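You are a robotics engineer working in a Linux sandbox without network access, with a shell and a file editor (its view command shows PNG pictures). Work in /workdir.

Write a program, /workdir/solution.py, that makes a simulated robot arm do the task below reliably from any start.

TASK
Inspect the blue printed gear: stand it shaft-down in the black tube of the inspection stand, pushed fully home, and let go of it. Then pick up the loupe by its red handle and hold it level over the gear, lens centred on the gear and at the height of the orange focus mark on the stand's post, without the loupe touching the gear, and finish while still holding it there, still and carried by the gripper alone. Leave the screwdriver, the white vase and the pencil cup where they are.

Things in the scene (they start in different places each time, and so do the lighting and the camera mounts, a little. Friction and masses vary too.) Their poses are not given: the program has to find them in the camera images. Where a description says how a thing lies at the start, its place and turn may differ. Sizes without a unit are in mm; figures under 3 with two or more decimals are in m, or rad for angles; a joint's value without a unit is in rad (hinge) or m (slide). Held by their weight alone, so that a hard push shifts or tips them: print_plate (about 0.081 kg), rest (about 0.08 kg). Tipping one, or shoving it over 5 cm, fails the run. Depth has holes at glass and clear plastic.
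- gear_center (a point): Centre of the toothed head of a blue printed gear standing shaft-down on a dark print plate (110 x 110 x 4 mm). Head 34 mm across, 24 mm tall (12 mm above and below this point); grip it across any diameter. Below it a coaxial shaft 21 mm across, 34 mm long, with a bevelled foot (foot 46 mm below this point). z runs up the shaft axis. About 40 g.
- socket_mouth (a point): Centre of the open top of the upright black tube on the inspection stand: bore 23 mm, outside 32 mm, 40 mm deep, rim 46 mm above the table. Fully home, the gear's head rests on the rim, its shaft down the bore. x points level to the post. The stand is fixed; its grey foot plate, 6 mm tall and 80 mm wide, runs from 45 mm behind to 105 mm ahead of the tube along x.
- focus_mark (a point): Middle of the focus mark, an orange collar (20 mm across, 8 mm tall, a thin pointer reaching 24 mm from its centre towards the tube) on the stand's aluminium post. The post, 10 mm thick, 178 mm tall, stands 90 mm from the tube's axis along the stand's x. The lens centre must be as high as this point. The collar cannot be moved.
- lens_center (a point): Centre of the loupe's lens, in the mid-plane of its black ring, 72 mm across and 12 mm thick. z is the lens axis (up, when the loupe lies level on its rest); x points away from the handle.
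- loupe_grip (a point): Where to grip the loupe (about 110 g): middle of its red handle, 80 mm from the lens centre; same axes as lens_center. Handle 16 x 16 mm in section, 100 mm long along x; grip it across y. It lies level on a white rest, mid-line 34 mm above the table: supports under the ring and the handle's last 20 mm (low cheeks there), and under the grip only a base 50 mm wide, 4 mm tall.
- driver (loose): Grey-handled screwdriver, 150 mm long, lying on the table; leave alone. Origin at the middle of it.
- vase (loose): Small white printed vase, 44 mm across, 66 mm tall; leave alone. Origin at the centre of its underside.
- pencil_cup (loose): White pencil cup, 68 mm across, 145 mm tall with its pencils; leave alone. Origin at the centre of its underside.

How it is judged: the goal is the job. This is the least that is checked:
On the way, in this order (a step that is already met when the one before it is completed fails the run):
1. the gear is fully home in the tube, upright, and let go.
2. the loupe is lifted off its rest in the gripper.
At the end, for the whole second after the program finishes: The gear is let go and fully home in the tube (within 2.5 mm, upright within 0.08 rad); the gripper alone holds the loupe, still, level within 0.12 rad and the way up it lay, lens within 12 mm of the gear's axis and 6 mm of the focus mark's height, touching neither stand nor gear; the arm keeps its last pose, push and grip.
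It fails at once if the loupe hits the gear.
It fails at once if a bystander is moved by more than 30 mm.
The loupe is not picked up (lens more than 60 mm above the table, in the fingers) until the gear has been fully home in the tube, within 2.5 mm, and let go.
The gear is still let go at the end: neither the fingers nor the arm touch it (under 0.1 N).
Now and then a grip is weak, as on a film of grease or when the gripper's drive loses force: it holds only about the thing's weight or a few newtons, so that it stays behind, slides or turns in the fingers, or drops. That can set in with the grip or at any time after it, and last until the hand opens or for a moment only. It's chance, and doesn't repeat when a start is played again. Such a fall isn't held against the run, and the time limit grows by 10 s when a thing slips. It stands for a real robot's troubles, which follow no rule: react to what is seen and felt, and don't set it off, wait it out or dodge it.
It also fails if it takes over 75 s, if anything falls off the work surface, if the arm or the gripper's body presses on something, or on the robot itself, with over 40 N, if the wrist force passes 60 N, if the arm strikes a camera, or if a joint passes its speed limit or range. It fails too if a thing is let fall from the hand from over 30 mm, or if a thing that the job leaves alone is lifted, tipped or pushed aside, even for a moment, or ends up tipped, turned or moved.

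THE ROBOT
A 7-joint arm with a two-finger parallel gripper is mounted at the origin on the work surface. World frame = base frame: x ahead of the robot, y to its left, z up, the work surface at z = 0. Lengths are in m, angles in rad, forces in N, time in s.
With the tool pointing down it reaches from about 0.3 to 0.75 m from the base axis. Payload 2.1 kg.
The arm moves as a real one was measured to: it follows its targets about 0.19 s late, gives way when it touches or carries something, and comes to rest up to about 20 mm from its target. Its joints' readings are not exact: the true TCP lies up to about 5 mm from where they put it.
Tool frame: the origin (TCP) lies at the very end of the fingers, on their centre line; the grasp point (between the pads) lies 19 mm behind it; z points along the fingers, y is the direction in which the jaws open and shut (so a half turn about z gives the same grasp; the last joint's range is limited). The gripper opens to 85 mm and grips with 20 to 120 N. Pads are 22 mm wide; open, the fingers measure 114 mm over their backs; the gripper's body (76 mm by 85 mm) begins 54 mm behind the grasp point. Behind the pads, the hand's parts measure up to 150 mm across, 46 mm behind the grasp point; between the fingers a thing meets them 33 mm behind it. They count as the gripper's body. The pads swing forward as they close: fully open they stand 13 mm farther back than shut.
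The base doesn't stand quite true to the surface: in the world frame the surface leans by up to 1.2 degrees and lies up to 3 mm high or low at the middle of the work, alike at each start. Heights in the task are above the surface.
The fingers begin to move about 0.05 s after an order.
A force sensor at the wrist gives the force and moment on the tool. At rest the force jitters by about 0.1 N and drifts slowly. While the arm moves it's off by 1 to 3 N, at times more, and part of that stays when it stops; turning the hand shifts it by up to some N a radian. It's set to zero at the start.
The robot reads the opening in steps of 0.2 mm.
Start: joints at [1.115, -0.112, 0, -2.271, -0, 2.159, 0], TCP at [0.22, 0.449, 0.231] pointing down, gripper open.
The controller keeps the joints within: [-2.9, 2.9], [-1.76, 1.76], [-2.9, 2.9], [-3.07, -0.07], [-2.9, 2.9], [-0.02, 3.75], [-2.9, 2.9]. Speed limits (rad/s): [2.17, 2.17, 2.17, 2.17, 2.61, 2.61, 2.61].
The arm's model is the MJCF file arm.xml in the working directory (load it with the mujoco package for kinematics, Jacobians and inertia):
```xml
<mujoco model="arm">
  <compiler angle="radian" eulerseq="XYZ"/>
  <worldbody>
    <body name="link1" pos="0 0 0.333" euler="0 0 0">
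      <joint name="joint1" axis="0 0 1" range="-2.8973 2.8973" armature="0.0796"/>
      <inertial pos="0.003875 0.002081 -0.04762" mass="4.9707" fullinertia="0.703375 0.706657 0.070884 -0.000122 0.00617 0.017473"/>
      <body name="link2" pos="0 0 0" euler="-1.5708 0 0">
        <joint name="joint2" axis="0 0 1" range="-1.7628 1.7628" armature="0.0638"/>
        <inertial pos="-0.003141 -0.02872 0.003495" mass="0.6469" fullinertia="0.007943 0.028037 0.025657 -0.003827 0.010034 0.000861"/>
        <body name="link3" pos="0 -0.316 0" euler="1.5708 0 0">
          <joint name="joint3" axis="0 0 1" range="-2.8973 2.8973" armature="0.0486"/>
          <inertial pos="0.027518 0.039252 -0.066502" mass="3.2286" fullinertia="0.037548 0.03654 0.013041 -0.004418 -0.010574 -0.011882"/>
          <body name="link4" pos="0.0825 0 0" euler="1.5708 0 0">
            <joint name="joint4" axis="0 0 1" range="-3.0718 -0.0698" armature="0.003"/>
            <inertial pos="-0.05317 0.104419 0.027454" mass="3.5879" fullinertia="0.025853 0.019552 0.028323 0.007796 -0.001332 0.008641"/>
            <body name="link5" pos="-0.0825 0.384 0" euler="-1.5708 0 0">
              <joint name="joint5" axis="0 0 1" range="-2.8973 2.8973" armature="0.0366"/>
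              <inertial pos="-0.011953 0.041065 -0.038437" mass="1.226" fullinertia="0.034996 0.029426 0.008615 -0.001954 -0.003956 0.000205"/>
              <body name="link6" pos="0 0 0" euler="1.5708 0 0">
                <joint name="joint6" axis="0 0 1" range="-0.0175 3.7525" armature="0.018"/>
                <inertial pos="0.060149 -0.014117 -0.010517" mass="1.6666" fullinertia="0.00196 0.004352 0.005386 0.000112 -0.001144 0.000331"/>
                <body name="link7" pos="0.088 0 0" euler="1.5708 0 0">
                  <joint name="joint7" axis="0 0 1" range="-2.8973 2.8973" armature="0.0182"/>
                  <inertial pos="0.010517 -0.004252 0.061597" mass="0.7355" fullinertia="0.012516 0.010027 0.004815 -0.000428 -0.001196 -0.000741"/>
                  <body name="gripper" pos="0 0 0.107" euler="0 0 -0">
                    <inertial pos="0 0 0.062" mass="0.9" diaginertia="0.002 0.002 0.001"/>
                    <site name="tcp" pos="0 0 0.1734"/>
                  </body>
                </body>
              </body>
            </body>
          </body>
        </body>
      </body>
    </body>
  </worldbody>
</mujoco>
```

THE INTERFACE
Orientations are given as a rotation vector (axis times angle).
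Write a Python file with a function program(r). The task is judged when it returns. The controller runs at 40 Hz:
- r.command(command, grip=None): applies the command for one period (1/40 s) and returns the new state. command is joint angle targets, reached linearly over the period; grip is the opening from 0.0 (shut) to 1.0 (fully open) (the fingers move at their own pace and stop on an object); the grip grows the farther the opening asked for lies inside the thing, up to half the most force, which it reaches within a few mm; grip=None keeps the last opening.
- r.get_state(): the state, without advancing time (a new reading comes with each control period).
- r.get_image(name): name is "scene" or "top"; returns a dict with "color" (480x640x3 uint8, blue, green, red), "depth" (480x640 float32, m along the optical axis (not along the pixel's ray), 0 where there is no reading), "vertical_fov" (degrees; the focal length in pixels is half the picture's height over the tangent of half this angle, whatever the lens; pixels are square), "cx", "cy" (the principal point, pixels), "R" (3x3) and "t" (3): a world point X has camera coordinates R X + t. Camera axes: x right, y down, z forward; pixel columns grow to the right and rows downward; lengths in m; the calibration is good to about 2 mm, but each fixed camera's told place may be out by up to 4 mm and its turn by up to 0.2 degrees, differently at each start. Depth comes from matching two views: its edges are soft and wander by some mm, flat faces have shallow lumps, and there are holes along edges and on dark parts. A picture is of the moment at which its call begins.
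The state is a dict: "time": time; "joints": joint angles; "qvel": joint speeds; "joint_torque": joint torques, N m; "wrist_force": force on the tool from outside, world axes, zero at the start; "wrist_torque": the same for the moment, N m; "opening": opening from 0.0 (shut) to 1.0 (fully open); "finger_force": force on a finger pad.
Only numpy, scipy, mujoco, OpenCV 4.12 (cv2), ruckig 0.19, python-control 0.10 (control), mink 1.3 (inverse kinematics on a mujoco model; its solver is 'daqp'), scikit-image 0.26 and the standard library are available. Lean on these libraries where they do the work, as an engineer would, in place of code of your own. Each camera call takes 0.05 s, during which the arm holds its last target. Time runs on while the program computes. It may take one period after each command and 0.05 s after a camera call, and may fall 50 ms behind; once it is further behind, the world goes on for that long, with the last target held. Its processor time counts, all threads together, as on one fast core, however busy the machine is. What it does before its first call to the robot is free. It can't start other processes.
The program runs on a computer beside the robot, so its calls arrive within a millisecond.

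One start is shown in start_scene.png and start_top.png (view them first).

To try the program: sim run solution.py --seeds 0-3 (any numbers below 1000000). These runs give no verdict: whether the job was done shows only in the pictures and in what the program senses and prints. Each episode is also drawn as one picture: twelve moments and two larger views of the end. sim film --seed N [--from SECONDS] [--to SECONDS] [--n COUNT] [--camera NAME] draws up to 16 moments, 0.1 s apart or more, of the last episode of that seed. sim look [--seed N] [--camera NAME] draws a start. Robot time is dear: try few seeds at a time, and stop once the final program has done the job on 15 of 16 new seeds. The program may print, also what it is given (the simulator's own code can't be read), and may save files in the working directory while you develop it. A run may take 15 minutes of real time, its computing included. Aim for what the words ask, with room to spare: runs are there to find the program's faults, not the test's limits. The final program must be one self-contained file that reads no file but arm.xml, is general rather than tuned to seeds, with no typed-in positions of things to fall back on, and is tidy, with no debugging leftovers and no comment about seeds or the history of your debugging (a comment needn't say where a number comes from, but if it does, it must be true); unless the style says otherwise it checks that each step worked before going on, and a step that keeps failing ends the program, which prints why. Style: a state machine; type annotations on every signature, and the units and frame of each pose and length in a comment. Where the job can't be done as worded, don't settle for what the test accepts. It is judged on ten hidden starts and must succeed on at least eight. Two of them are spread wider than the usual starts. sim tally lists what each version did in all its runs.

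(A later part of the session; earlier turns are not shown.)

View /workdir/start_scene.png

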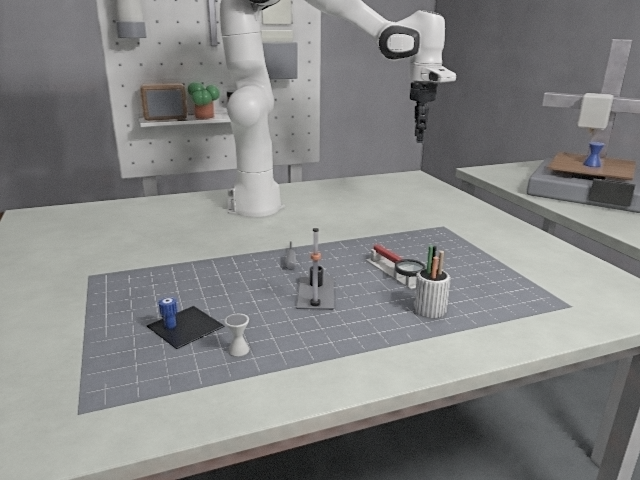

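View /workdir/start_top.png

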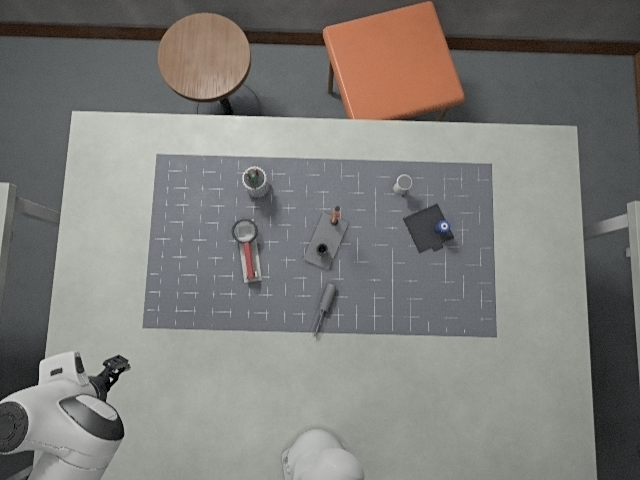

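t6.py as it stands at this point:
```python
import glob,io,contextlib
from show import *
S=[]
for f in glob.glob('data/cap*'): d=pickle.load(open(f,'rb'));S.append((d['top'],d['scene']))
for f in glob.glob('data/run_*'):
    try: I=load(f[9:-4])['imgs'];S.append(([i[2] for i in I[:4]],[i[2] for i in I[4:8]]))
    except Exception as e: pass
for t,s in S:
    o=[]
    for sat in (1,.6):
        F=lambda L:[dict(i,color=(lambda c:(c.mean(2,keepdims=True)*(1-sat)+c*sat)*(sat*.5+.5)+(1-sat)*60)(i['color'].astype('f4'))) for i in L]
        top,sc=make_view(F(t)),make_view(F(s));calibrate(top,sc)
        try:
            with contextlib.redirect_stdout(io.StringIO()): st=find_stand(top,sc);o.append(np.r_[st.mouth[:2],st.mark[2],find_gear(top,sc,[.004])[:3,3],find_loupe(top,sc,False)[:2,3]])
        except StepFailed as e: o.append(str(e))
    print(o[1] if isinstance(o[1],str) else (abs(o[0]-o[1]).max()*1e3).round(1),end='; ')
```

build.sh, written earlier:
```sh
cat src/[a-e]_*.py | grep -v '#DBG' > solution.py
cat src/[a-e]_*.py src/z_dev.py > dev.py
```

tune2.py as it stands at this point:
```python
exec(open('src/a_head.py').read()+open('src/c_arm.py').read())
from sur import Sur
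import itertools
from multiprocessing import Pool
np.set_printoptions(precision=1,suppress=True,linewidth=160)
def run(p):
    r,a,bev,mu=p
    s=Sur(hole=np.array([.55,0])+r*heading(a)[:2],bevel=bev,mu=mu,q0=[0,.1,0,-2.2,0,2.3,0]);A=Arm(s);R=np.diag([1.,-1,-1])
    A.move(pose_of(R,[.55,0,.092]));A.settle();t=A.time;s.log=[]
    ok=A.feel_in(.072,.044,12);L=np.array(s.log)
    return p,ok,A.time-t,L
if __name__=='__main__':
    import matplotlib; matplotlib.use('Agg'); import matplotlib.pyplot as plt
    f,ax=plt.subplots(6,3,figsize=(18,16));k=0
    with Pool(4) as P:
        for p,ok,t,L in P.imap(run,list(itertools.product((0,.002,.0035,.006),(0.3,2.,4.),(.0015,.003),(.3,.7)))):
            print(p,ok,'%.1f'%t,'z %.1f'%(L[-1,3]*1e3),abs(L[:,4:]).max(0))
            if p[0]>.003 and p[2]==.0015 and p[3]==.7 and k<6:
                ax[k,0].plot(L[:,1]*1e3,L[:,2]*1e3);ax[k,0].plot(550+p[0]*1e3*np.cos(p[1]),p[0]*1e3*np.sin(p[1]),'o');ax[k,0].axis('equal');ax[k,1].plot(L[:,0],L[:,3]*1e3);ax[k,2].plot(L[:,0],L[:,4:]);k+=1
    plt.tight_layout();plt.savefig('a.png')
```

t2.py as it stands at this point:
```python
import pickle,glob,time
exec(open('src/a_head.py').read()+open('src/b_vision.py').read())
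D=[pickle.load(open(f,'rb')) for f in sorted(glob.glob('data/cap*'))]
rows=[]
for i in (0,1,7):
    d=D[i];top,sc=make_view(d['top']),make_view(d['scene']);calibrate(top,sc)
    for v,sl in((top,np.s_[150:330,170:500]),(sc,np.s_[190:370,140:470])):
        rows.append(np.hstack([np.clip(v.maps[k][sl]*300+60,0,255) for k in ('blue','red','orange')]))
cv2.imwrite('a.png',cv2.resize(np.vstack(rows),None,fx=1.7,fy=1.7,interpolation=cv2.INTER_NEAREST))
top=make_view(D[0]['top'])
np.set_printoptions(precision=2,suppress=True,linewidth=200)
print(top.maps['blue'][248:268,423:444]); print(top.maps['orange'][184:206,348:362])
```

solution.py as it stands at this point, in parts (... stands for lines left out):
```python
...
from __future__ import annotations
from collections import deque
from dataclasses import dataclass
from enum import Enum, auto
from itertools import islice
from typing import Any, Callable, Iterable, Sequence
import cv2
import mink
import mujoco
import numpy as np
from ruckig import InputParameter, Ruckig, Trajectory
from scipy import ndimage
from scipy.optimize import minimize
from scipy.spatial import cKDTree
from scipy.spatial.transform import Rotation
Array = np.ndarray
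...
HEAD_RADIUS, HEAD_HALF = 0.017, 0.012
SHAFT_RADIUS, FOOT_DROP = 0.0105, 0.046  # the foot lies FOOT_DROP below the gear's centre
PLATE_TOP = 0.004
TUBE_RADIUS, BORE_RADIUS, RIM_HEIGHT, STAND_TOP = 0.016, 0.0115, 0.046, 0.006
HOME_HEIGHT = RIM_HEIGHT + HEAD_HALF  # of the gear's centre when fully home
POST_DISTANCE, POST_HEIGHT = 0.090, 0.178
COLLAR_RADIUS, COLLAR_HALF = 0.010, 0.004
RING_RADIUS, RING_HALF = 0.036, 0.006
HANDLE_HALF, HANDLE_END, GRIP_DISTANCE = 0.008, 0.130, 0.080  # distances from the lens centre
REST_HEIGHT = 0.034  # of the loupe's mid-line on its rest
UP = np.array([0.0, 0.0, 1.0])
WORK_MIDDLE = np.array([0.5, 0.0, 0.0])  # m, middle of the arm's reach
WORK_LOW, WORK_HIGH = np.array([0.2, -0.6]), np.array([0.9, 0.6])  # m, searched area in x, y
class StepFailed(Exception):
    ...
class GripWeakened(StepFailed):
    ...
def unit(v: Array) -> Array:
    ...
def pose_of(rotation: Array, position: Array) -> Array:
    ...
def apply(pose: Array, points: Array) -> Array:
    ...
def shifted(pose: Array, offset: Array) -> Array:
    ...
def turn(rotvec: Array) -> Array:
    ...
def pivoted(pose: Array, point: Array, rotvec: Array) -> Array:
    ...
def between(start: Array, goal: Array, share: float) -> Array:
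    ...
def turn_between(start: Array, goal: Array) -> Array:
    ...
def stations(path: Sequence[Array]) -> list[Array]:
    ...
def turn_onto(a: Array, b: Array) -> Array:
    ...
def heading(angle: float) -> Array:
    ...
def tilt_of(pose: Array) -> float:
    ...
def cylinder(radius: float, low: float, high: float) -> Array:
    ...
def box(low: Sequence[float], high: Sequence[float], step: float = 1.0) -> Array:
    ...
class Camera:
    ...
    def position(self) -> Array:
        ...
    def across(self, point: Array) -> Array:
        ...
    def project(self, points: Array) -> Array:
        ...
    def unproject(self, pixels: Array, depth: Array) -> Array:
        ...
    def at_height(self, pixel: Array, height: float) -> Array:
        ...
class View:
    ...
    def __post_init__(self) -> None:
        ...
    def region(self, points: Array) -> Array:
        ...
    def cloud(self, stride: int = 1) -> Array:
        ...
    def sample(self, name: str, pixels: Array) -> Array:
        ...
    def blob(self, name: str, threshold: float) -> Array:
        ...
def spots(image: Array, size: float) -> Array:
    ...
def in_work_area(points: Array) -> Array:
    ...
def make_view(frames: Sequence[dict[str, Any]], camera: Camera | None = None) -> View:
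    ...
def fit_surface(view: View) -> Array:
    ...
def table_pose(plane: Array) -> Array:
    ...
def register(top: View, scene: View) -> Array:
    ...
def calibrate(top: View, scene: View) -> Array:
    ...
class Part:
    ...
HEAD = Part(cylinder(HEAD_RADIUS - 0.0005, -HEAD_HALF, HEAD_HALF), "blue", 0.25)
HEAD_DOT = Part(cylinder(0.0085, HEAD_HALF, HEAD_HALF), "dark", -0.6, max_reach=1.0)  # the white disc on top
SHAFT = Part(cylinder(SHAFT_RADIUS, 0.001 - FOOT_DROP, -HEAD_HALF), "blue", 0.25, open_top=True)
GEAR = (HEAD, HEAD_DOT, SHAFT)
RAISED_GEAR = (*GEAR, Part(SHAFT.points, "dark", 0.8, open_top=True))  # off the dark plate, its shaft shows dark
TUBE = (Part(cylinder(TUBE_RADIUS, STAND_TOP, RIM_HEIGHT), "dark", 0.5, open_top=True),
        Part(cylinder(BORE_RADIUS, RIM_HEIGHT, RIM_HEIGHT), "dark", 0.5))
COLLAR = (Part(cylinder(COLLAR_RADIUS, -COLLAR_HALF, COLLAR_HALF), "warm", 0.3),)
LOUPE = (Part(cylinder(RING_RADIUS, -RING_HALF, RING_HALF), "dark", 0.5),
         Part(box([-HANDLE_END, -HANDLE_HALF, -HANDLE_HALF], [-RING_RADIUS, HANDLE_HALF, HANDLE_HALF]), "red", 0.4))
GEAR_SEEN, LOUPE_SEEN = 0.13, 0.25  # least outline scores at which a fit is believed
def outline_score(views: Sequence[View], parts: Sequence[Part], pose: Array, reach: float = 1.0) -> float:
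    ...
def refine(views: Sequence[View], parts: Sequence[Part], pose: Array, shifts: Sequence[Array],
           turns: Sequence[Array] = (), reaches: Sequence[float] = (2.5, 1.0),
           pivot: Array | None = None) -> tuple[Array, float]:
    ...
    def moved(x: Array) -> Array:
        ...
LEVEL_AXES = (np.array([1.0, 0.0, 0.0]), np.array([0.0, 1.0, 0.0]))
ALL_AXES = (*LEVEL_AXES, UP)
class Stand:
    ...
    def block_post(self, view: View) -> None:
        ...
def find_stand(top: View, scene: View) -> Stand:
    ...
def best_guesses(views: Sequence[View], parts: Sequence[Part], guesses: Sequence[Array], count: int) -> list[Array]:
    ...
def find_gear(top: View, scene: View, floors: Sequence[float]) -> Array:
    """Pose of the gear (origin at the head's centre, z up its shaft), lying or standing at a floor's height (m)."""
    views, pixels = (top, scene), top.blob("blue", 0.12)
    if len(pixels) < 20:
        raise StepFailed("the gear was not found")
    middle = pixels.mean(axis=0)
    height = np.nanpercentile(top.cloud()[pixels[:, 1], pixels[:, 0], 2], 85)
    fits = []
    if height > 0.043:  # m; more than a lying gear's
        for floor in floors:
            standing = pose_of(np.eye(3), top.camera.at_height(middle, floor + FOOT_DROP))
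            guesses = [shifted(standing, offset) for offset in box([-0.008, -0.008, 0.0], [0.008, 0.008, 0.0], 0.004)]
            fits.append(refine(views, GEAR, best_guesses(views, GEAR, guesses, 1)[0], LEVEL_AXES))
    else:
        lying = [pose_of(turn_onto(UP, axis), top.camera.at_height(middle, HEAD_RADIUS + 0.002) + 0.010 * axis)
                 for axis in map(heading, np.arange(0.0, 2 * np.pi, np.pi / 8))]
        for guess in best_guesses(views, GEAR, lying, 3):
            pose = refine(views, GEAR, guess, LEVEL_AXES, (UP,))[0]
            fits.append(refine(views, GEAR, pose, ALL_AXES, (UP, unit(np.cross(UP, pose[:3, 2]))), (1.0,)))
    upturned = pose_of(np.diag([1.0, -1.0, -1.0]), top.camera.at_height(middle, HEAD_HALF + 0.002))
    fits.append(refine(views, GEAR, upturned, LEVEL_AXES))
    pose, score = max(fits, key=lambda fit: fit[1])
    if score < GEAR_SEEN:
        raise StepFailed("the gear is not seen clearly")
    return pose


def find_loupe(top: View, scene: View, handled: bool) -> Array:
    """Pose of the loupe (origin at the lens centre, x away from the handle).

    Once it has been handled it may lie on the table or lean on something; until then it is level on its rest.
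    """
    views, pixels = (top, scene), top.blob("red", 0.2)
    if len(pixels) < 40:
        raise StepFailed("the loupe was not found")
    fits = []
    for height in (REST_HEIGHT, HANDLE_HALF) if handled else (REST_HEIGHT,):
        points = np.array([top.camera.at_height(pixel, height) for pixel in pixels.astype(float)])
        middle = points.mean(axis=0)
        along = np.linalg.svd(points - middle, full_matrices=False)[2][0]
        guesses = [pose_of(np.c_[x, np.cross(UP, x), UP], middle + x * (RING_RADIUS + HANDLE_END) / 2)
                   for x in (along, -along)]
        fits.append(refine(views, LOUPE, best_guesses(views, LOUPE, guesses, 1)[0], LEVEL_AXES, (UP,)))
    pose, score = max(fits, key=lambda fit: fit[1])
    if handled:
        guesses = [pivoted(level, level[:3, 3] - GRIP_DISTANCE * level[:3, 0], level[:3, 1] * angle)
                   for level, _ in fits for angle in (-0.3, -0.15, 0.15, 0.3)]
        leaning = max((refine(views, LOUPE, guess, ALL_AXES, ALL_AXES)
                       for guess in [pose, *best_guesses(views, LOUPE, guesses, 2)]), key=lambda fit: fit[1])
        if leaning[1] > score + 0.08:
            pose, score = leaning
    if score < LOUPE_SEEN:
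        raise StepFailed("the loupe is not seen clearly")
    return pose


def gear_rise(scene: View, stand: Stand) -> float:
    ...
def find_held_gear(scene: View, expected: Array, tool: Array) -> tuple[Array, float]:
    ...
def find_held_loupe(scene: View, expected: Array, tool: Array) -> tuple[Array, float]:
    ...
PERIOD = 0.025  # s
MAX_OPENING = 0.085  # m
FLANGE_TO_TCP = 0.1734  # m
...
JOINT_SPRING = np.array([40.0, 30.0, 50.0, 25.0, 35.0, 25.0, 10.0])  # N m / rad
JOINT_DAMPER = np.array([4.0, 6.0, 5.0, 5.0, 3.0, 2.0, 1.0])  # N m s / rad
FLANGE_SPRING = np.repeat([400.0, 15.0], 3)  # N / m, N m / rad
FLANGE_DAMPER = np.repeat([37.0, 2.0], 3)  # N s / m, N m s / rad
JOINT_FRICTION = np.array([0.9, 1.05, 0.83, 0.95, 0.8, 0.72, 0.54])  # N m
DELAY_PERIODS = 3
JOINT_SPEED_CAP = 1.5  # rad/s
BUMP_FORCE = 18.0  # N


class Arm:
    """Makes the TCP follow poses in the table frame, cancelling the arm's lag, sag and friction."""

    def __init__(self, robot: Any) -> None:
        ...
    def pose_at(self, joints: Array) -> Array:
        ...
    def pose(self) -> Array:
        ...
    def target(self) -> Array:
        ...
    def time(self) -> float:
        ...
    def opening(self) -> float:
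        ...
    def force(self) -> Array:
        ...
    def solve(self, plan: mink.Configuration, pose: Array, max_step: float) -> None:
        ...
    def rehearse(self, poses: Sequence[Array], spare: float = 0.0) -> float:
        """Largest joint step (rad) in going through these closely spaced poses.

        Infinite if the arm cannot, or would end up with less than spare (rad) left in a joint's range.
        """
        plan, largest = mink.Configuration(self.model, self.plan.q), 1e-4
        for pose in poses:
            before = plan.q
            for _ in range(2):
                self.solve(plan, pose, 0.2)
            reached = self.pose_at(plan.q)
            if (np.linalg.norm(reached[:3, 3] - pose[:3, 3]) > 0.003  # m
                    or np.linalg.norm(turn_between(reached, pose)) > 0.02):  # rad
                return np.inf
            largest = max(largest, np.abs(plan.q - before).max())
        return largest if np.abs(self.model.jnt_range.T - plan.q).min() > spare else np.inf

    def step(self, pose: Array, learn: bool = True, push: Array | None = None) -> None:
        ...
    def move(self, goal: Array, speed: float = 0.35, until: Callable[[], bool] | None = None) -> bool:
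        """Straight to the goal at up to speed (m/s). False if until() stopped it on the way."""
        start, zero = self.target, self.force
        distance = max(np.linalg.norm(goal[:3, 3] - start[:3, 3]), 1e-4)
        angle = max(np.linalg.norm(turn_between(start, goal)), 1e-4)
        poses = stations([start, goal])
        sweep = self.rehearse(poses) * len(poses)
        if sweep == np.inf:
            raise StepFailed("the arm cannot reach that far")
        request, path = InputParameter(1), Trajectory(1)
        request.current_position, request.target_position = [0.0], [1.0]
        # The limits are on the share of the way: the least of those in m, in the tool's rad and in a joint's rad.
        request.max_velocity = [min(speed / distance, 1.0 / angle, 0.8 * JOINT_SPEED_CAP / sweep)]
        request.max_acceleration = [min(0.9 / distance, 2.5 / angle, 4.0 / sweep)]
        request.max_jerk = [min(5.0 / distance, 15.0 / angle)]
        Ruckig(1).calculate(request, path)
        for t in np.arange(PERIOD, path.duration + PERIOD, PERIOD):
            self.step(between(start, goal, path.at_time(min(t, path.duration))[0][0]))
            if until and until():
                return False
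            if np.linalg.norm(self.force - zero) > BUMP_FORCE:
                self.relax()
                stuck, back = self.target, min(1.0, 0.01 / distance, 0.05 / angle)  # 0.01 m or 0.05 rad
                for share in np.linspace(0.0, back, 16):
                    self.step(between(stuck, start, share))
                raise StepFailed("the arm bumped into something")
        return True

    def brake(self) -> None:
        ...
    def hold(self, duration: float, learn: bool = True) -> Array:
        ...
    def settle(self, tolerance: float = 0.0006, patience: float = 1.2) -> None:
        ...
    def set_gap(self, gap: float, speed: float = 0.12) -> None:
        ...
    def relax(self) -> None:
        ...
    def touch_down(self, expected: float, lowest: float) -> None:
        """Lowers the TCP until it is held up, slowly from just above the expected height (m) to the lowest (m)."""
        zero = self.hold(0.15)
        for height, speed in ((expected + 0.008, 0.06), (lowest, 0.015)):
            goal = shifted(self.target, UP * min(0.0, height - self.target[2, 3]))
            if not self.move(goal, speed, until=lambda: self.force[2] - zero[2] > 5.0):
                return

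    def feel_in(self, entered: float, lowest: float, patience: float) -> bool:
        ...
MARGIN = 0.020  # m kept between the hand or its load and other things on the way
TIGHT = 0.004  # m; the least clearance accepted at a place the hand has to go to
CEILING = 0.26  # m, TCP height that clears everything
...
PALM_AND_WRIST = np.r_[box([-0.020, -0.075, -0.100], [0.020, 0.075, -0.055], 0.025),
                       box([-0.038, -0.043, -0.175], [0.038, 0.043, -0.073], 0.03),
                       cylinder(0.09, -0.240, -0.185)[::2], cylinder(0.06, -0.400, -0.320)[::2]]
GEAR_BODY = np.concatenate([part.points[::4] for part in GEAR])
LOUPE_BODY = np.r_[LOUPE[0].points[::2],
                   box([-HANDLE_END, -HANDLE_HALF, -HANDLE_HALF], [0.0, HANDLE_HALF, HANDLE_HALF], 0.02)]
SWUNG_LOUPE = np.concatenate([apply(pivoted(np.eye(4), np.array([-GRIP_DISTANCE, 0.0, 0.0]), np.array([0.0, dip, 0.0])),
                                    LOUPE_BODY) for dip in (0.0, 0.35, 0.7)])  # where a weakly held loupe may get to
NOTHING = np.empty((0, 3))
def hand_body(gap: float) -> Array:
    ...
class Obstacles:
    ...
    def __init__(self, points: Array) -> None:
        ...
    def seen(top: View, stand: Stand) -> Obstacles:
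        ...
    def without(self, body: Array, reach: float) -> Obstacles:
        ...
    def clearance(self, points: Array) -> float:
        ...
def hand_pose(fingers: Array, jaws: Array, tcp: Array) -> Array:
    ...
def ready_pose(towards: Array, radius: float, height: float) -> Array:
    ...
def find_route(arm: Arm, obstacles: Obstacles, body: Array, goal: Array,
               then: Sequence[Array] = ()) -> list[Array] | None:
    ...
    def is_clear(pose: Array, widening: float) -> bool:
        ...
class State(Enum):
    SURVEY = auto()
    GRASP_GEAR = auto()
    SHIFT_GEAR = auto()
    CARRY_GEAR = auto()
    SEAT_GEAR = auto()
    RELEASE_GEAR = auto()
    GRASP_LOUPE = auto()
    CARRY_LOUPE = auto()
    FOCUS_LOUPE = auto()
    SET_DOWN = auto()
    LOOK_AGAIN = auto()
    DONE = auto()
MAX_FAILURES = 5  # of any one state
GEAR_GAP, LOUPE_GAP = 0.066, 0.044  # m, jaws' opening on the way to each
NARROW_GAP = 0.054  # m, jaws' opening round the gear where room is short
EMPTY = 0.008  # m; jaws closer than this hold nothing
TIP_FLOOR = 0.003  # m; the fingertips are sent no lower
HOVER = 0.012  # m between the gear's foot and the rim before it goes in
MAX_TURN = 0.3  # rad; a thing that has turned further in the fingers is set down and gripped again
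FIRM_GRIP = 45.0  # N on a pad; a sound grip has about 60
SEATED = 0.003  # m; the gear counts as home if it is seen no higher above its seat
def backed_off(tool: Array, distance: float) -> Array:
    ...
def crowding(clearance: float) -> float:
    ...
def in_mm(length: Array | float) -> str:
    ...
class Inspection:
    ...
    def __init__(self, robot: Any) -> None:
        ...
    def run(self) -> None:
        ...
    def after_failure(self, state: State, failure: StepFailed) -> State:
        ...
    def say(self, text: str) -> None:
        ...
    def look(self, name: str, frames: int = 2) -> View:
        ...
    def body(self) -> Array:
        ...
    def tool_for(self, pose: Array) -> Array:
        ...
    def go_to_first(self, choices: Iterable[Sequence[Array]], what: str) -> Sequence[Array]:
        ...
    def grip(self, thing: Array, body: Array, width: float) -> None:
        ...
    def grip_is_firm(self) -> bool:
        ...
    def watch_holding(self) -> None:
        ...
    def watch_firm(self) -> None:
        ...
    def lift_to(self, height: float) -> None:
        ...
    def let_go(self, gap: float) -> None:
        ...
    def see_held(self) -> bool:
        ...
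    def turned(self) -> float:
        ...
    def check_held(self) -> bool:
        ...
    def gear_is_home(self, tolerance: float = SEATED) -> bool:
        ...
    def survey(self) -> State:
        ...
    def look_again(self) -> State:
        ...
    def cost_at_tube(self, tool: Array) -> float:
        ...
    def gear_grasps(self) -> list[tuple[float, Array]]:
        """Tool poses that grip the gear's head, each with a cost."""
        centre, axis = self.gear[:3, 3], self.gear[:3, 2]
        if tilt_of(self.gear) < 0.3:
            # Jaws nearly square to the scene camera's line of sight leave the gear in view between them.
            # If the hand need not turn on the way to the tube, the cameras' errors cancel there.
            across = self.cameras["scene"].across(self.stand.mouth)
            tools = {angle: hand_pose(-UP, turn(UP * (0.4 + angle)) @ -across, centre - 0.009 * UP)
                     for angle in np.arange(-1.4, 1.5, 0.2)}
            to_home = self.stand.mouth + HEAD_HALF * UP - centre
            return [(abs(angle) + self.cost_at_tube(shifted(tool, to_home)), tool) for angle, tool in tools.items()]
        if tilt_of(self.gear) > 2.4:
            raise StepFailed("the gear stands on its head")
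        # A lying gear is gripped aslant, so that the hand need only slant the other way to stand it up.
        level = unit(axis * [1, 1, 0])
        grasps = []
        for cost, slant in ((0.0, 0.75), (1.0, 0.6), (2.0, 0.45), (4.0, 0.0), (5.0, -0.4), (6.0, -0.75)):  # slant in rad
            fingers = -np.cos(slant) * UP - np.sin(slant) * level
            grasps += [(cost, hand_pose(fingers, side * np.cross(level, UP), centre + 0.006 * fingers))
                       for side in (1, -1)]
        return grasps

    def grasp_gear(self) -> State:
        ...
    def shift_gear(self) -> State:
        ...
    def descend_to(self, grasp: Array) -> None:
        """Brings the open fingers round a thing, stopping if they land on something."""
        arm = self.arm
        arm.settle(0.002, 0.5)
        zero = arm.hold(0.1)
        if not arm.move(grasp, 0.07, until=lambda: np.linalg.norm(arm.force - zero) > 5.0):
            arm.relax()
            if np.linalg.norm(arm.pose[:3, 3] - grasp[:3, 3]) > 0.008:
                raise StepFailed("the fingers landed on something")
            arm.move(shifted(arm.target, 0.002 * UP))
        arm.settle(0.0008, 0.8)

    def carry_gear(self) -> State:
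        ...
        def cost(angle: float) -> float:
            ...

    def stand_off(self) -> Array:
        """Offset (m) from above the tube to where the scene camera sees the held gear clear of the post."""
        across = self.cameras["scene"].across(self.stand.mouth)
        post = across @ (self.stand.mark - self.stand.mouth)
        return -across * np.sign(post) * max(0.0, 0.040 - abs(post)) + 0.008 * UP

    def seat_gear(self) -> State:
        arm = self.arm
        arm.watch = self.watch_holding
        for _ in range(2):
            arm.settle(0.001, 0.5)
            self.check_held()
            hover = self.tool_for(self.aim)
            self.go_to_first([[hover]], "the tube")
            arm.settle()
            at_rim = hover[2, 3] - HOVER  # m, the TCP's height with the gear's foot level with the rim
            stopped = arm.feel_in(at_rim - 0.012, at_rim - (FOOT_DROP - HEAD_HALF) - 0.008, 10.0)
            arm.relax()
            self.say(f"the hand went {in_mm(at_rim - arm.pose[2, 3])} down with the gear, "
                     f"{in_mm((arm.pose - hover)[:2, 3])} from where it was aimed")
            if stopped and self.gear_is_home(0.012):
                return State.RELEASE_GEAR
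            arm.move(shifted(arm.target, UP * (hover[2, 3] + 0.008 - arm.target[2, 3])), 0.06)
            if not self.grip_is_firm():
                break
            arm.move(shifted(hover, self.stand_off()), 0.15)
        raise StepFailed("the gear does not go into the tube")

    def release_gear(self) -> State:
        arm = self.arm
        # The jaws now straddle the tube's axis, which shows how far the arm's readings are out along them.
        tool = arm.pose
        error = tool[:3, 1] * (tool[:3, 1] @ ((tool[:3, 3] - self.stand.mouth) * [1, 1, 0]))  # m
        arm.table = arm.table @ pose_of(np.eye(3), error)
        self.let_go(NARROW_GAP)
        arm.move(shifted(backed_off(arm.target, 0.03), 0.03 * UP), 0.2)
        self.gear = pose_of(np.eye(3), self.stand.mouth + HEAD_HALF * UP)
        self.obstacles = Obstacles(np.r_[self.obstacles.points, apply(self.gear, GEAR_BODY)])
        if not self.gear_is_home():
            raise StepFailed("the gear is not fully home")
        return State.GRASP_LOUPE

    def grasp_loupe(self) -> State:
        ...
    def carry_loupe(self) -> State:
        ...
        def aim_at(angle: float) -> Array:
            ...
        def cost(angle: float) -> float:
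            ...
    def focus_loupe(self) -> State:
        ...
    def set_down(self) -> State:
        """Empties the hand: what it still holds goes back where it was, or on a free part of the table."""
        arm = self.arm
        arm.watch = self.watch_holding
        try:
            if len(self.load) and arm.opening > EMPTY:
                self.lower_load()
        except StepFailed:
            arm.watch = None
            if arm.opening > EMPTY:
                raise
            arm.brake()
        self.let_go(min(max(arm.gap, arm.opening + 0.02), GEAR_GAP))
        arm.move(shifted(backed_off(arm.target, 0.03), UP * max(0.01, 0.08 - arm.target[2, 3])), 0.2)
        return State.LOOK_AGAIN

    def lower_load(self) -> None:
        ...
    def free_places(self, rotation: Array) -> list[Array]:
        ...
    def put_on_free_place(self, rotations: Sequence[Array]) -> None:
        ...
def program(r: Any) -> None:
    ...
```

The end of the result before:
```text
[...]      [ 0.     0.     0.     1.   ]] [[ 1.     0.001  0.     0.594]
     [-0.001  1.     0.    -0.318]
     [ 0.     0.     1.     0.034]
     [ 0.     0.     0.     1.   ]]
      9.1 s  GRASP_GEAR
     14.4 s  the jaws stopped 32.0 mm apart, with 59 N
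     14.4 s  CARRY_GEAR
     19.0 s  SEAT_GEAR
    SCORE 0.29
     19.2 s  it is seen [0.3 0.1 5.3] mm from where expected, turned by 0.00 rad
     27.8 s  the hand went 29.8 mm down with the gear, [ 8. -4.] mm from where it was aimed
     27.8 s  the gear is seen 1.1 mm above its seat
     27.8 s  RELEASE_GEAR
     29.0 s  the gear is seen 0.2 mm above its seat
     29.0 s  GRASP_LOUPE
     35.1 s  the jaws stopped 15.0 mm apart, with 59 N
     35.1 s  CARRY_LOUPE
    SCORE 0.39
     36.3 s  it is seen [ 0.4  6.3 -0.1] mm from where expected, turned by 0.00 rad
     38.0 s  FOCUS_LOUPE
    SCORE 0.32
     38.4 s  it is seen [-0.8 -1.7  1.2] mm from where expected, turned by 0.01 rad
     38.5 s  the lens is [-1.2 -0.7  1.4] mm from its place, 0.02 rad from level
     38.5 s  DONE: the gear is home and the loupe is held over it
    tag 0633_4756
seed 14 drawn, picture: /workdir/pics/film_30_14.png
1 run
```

```bash
cd /workdir; sim film --seed 12 --from 18.4 --to 23.5 --n 12; python3 show.py 0156_6932 0633_4756
```

View /workdir/a.png

View /workdir/b.png

```text
picture: /workdir/pics/part_2_12.png
```

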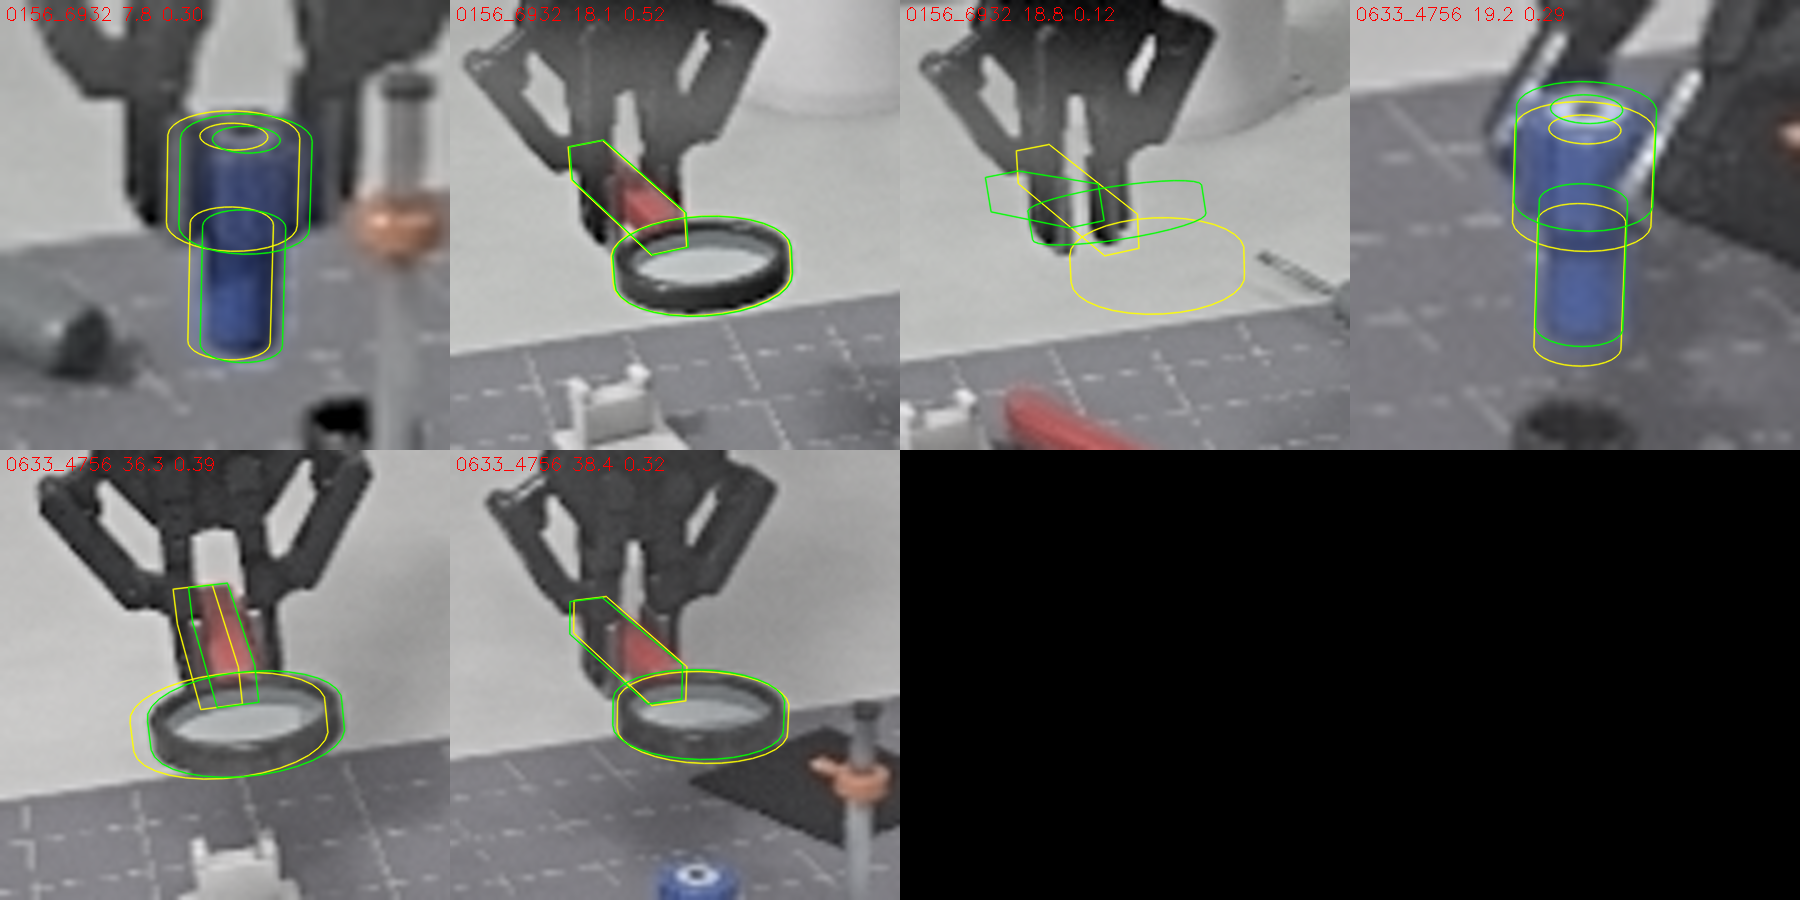

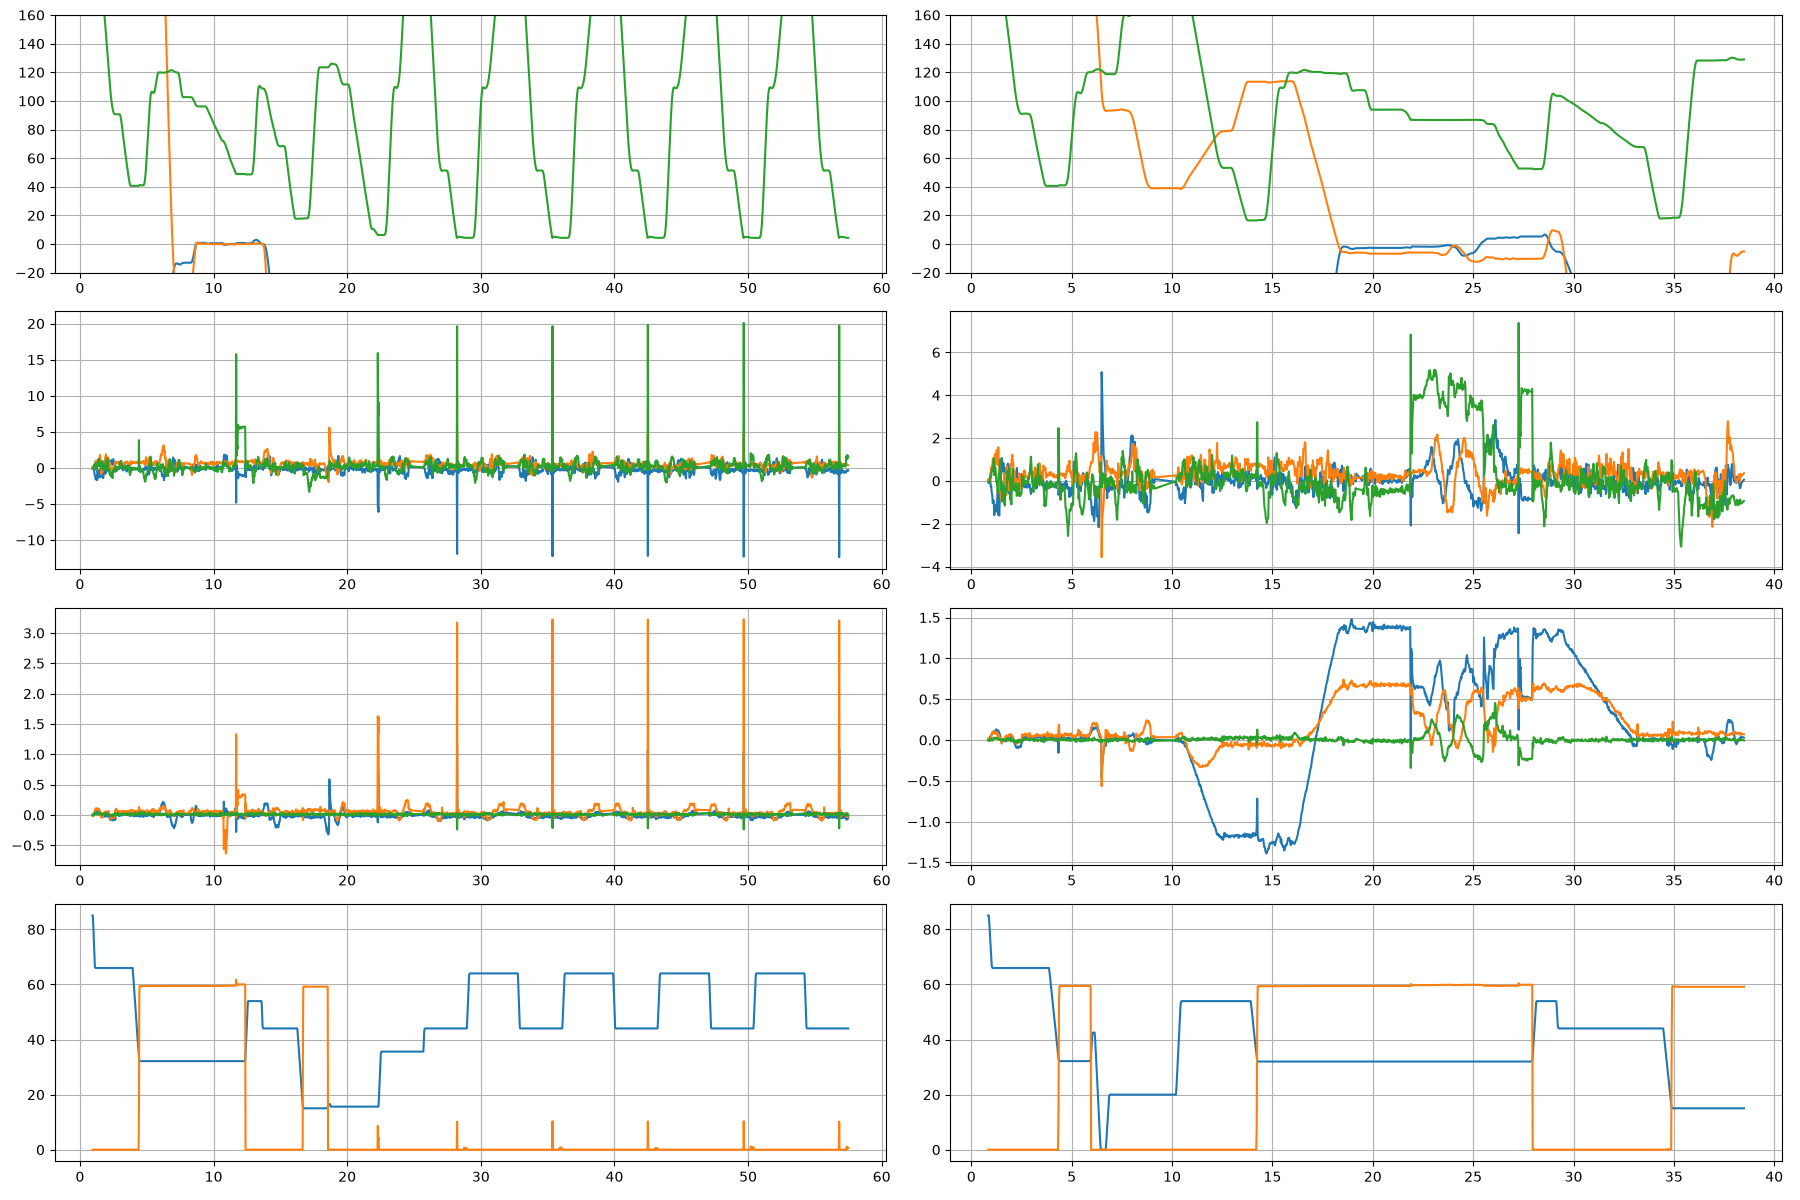

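```bash
cd /workdir; python3 - <<'E'
def sub(s,a,b):
    assert a in s,a
    return s.replace(a,b)
s=open('src/c_arm.py').read()
s=sub(s,"        start, zero = self.target, self.force\n","        start, limit = self.target, max(BUMP_FORCE, np.linalg.norm(self.force) + 5.0)  # pose, N\n")
s=sub(s,"np.linalg.norm(self.force - zero) > BUMP_FORCE","np.linalg.norm(self.force) > limit")
s=sub(s,"BUMP_FORCE = 18.0","BUMP_FORCE = 20.0")
s=sub(s,"(expected + 0.008, 0.06)","(expected + 0.010, 0.06)")
open('src/c_arm.py','w').write(s)
s=open('src/b_vision.py').read()
s=sub(s,'''top.blob("blue", 0.12)
''','''top.blob("blue", 0.12)
    if len(pixels) < 50:
        pixels = top.blob("blue", 0.07)  # pale light
''')
s=sub(s,'''top.blob("red", 0.2)''','''top.blob("red", 0.16)''')
open('src/b_vision.py','w').write(s)
s=open('src/e_task.py').read()
s=sub(s,"centre - 0.009 * UP","centre - 0.006 * UP")
a=s.index("        if not arm.move(grasp, 0.07");b=s.index("        arm.settle(0.0008")
s=s[:a]+'''        near_table = grasp[2, 3] < 0.012  # m
        legs = [(backed_off(grasp, 0.009), 0.07), (grasp, 0.015)] if near_table else [(grasp, 0.07)]  # pose, m/s
        if not all(arm.move(goal, speed, until=lambda: np.linalg.norm(arm.force - zero) > 5.0) for goal, speed in legs):
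            arm.relax()
            if np.linalg.norm(arm.pose[:3, 3] - grasp[:3, 3]) > 0.009:
                raise StepFailed("the fingers landed on something")
            arm.move(shifted(arm.target, 0.003 * UP))
'''+s[b:]
s=sub(s,'''        for _ in range(2):
            arm.settle(0.001, 0.5)
            self.check_held()
''','''        hang = None  # m from the TCP down to the gear's centre, once that has been felt on the rim
        for _ in range(2):
            arm.settle(0.001, 0.5)
            if self.check_held() and hang is not None:
                self.place_on_sight_line(hang)
''')
s=sub(s,'''                return State.RELEASE_GEAR
''','''                return State.RELEASE_GEAR
            if abs(arm.pose[2, 3] - at_rim) < 0.008:
                hang = arm.pose[2, 3] - RIM_HEIGHT - FOOT_DROP
''')
s=sub(s,"    def seat_gear",'''    def place_on_sight_line(self, hang: float) -> None:
        """One camera cannot tell nearer from lower; knowing how far (m) the gear hangs below the TCP can."""
        tool = self.arm.pose
        gear = tool @ self.held
        sight = gear[:3, 3] - self.cameras["scene"].position
        self.held = np.linalg.inv(tool) @ shifted(gear, sight * (tool[2, 3] - hang - gear[2, 3]) / sight[2])

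    def seat_gear''')
a=s.index("        # The jaws now straddle");b=s.index("        self.let_go(NARROW_GAP)")
s=s[:a]+'''        tool = arm.pose
        if tool[2, 2] < -0.98:
            # The jaws straddle the tube's axis, which shows how far the upright hand's readings are out along them.
            error = tool[:3, 1] * (tool[:3, 1] @ ((tool[:3, 3] - self.stand.mouth) * [1, 1, 0]))  # m
            arm.table = arm.table @ pose_of(np.eye(3), error)
'''+s[b:]
s=sub(s,"self.let_go(min(max(arm.gap, arm.opening + 0.02), GEAR_GAP))","self.let_go(max(arm.gap, min(arm.opening + 0.02, GEAR_GAP)) if arm.gap < arm.opening - 0.002 else arm.gap)")
s=sub(s,"max(arm.gap, min(arm.opening + 0.02, GEAR_GAP)) if arm.gap < arm.opening - 0.002 else arm.gap","arm.gap if arm.gap > EMPTY else min(arm.opening + 0.02, GEAR_GAP)")
s=sub(s,"(6.0, -0.75)):  # slant in rad","(6.0, -0.75)):  # rad")
open('src/e_task.py','w').write(s)
E
cat > faults/miss.py <<'E'
def FAULT(p,job):
    # corrupt the gear's held pose along the line of sight, so that the first search cannot find the bore
    orig=job.check_held;n=[0]
    def f():
        ok=orig();n[0]+=1
        if n[0]==1:
            T=job.arm.pose;G=T@job.held;ray=unit(G[:3,3]-job.cameras['scene'].position);job.held=np.linalg.inv(T)@shifted(G,-ray*.015)
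        return ok
    job.check_held=f
E
sh build.sh; awk 'length>120{print FILENAME": "FNR": "length}' solution.py; OMP_NUM_THREADS=1 python3 t6.py; echo; (sim run dev_weak.py --seeds 12; sim run dev_miss.py --seeds 15) 2>&1 | grep -v -e GEARH -e RISE -e HELD -e FITS -e SCORE
```

```text
0.2; 0.3; 0.3; 0.2; 0.4; 0.4; 0.5; 0.1; 0.3; 0.4; 0.4; 1.9; 0.2; 0.4; 0.3; 0.1; 0.1; 0.5; 0.1; 0.2; 0.4; 0.2; 0.2; 
seed 12: ran (35.58 s, 1.12 s of it while the program computed)
  peaks (forces smoothed over 0.04 s; joint_speed as a share of its limit): {'wrist_N': 9.23, 'joint_speed': 0.56}
  printed:
      0.0 s  SURVEY
    STAND [0.55  0.061 0.046] [0.6346 0.0306 0.1402] [0.438 0.285 0.05 ] [ 0.5639 -0.1987  0.034 ]
      0.0 s  GRASP_GEAR
      4.5 s  the jaws stopped 32.0 mm apart, with 59 N
      4.5 s  CARRY_GEAR
      7.5 s  SEAT_GEAR
      7.6 s  it is seen [ 0.1  3.6 -1.4] mm from where expected, turned by 0.00 rad
     12.5 s  the hand went 35.5 mm down with the gear, [-0. -0.] mm from where it was aimed
     12.5 s  the gear is seen -1.0 mm above its seat
     12.5 s  RELEASE_GEAR
     13.8 s  the gear is seen 0.2 mm above its seat
     13.8 s  GRASP_LOUPE
     17.2 s  the jaws stopped 15.0 mm apart, with 59 N
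     17.2 s  CARRY_LOUPE
     18.4 s  it is seen [ 0.1  0.3 -0.2] mm from where expected, turned by 0.00 rad
     18.9 s  CARRY_LOUPE failed: the grip lost its force
     19.1 s  SET_DOWN
     19.1 s  it cannot be made out in the hand
     24.0 s  LOOK_AGAIN
    AGAIN [[1.    0.    0.    0.549]
     [0.    1.    0.    0.06 ]
     [0.    0.    1.    0.058]
     [0.    0.    0.    1.   ]] [[ 0.859 -0.513  0.     0.541]
     [ 0.513  0.859  0.    -0.11 ]
     [-0.     0.     1.     0.008]
     [ 0.     0.     0.     1.   ]]
     25.2 s  the gear is seen 0.2 mm above its seat
     25.2 s  GRASP_LOUPE
     30.8 s  the jaws stopped 14.3 mm apart, with 60 N
     30.8 s  CARRY_LOUPE
     32.2 s  it is seen [-0.   0.1 -0.6] mm from where expected, turned by 0.01 rad
     33.4 s  FOCUS_LOUPE
     34.1 s  it is seen [-0.5 -1.2 -0.3] mm from where expected, turned by 0.01 rad
     34.3 s  the lens is [-1.4 -1.2  0.1] mm from its place, 0.00 rad from level
     34.3 s  DONE: the gear is home and the loupe is held over it
    tag 0156_6932
seed 12 drawn, picture: /workdir/pics/film_31_12.png
1 run
seed 15: ran (35.68 s, 0.93 s of it while the program computed)
  peaks (forces smoothed over 0.04 s; joint_speed as a share of its limit): {'wrist_N': 5.27, 'joint_speed': 0.41}
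  printed:
      0.0 s  SURVEY
    STAND [ 0.6059 -0.0041  0.046 ] [ 0.6869 -0.0435  0.1423] [ 0.4966 -0.1598  0.05  ] [0.6372 0.2737 0.034 ]
      0.0 s  GRASP_GEAR
      5.5 s  the jaws stopped 32.0 mm apart, with 60 N
      5.5 s  CARRY_GEAR
      8.4 s  SEAT_GEAR
      8.5 s  it is seen [-0.   2.4 -0.7] mm from where expected, turned by 0.00 rad
     19.1 s  the hand went -5.4 mm down with the gear, [ 9.  -1.6] mm from where it was aimed
     20.5 s  it is seen [-0.   0.2 -0.3] mm from where expected, turned by 0.00 rad
     26.6 s  the hand went 34.0 mm down with the gear, [ 2.6 -0.6] mm from where it was aimed
     26.6 s  the gear is seen -1.9 mm above its seat
     26.6 s  RELEASE_GEAR
     27.8 s  the gear is seen -0.3 mm above its seat
     27.8 s  GRASP_LOUPE
     31.2 s  the jaws stopped 14.9 mm apart, with 60 N
     31.2 s  CARRY_LOUPE
     32.4 s  it is seen [-1.4 -1.9 -1.2] mm from where expected, turned by 0.01 rad
     33.9 s  FOCUS_LOUPE
     34.3 s  it is seen [ 0.8  1.8 -0.2] mm from where expected, turned by 0.02 rad
     34.4 s  the lens is [ 0.4  1.3 -0.4] mm from its place, 0.00 rad from level
     34.4 s  DONE: the gear is home and the loupe is held over it
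    tag 2047_5715
seed 15 drawn, picture: /workdir/pics/film_32_15.png
1 run
```

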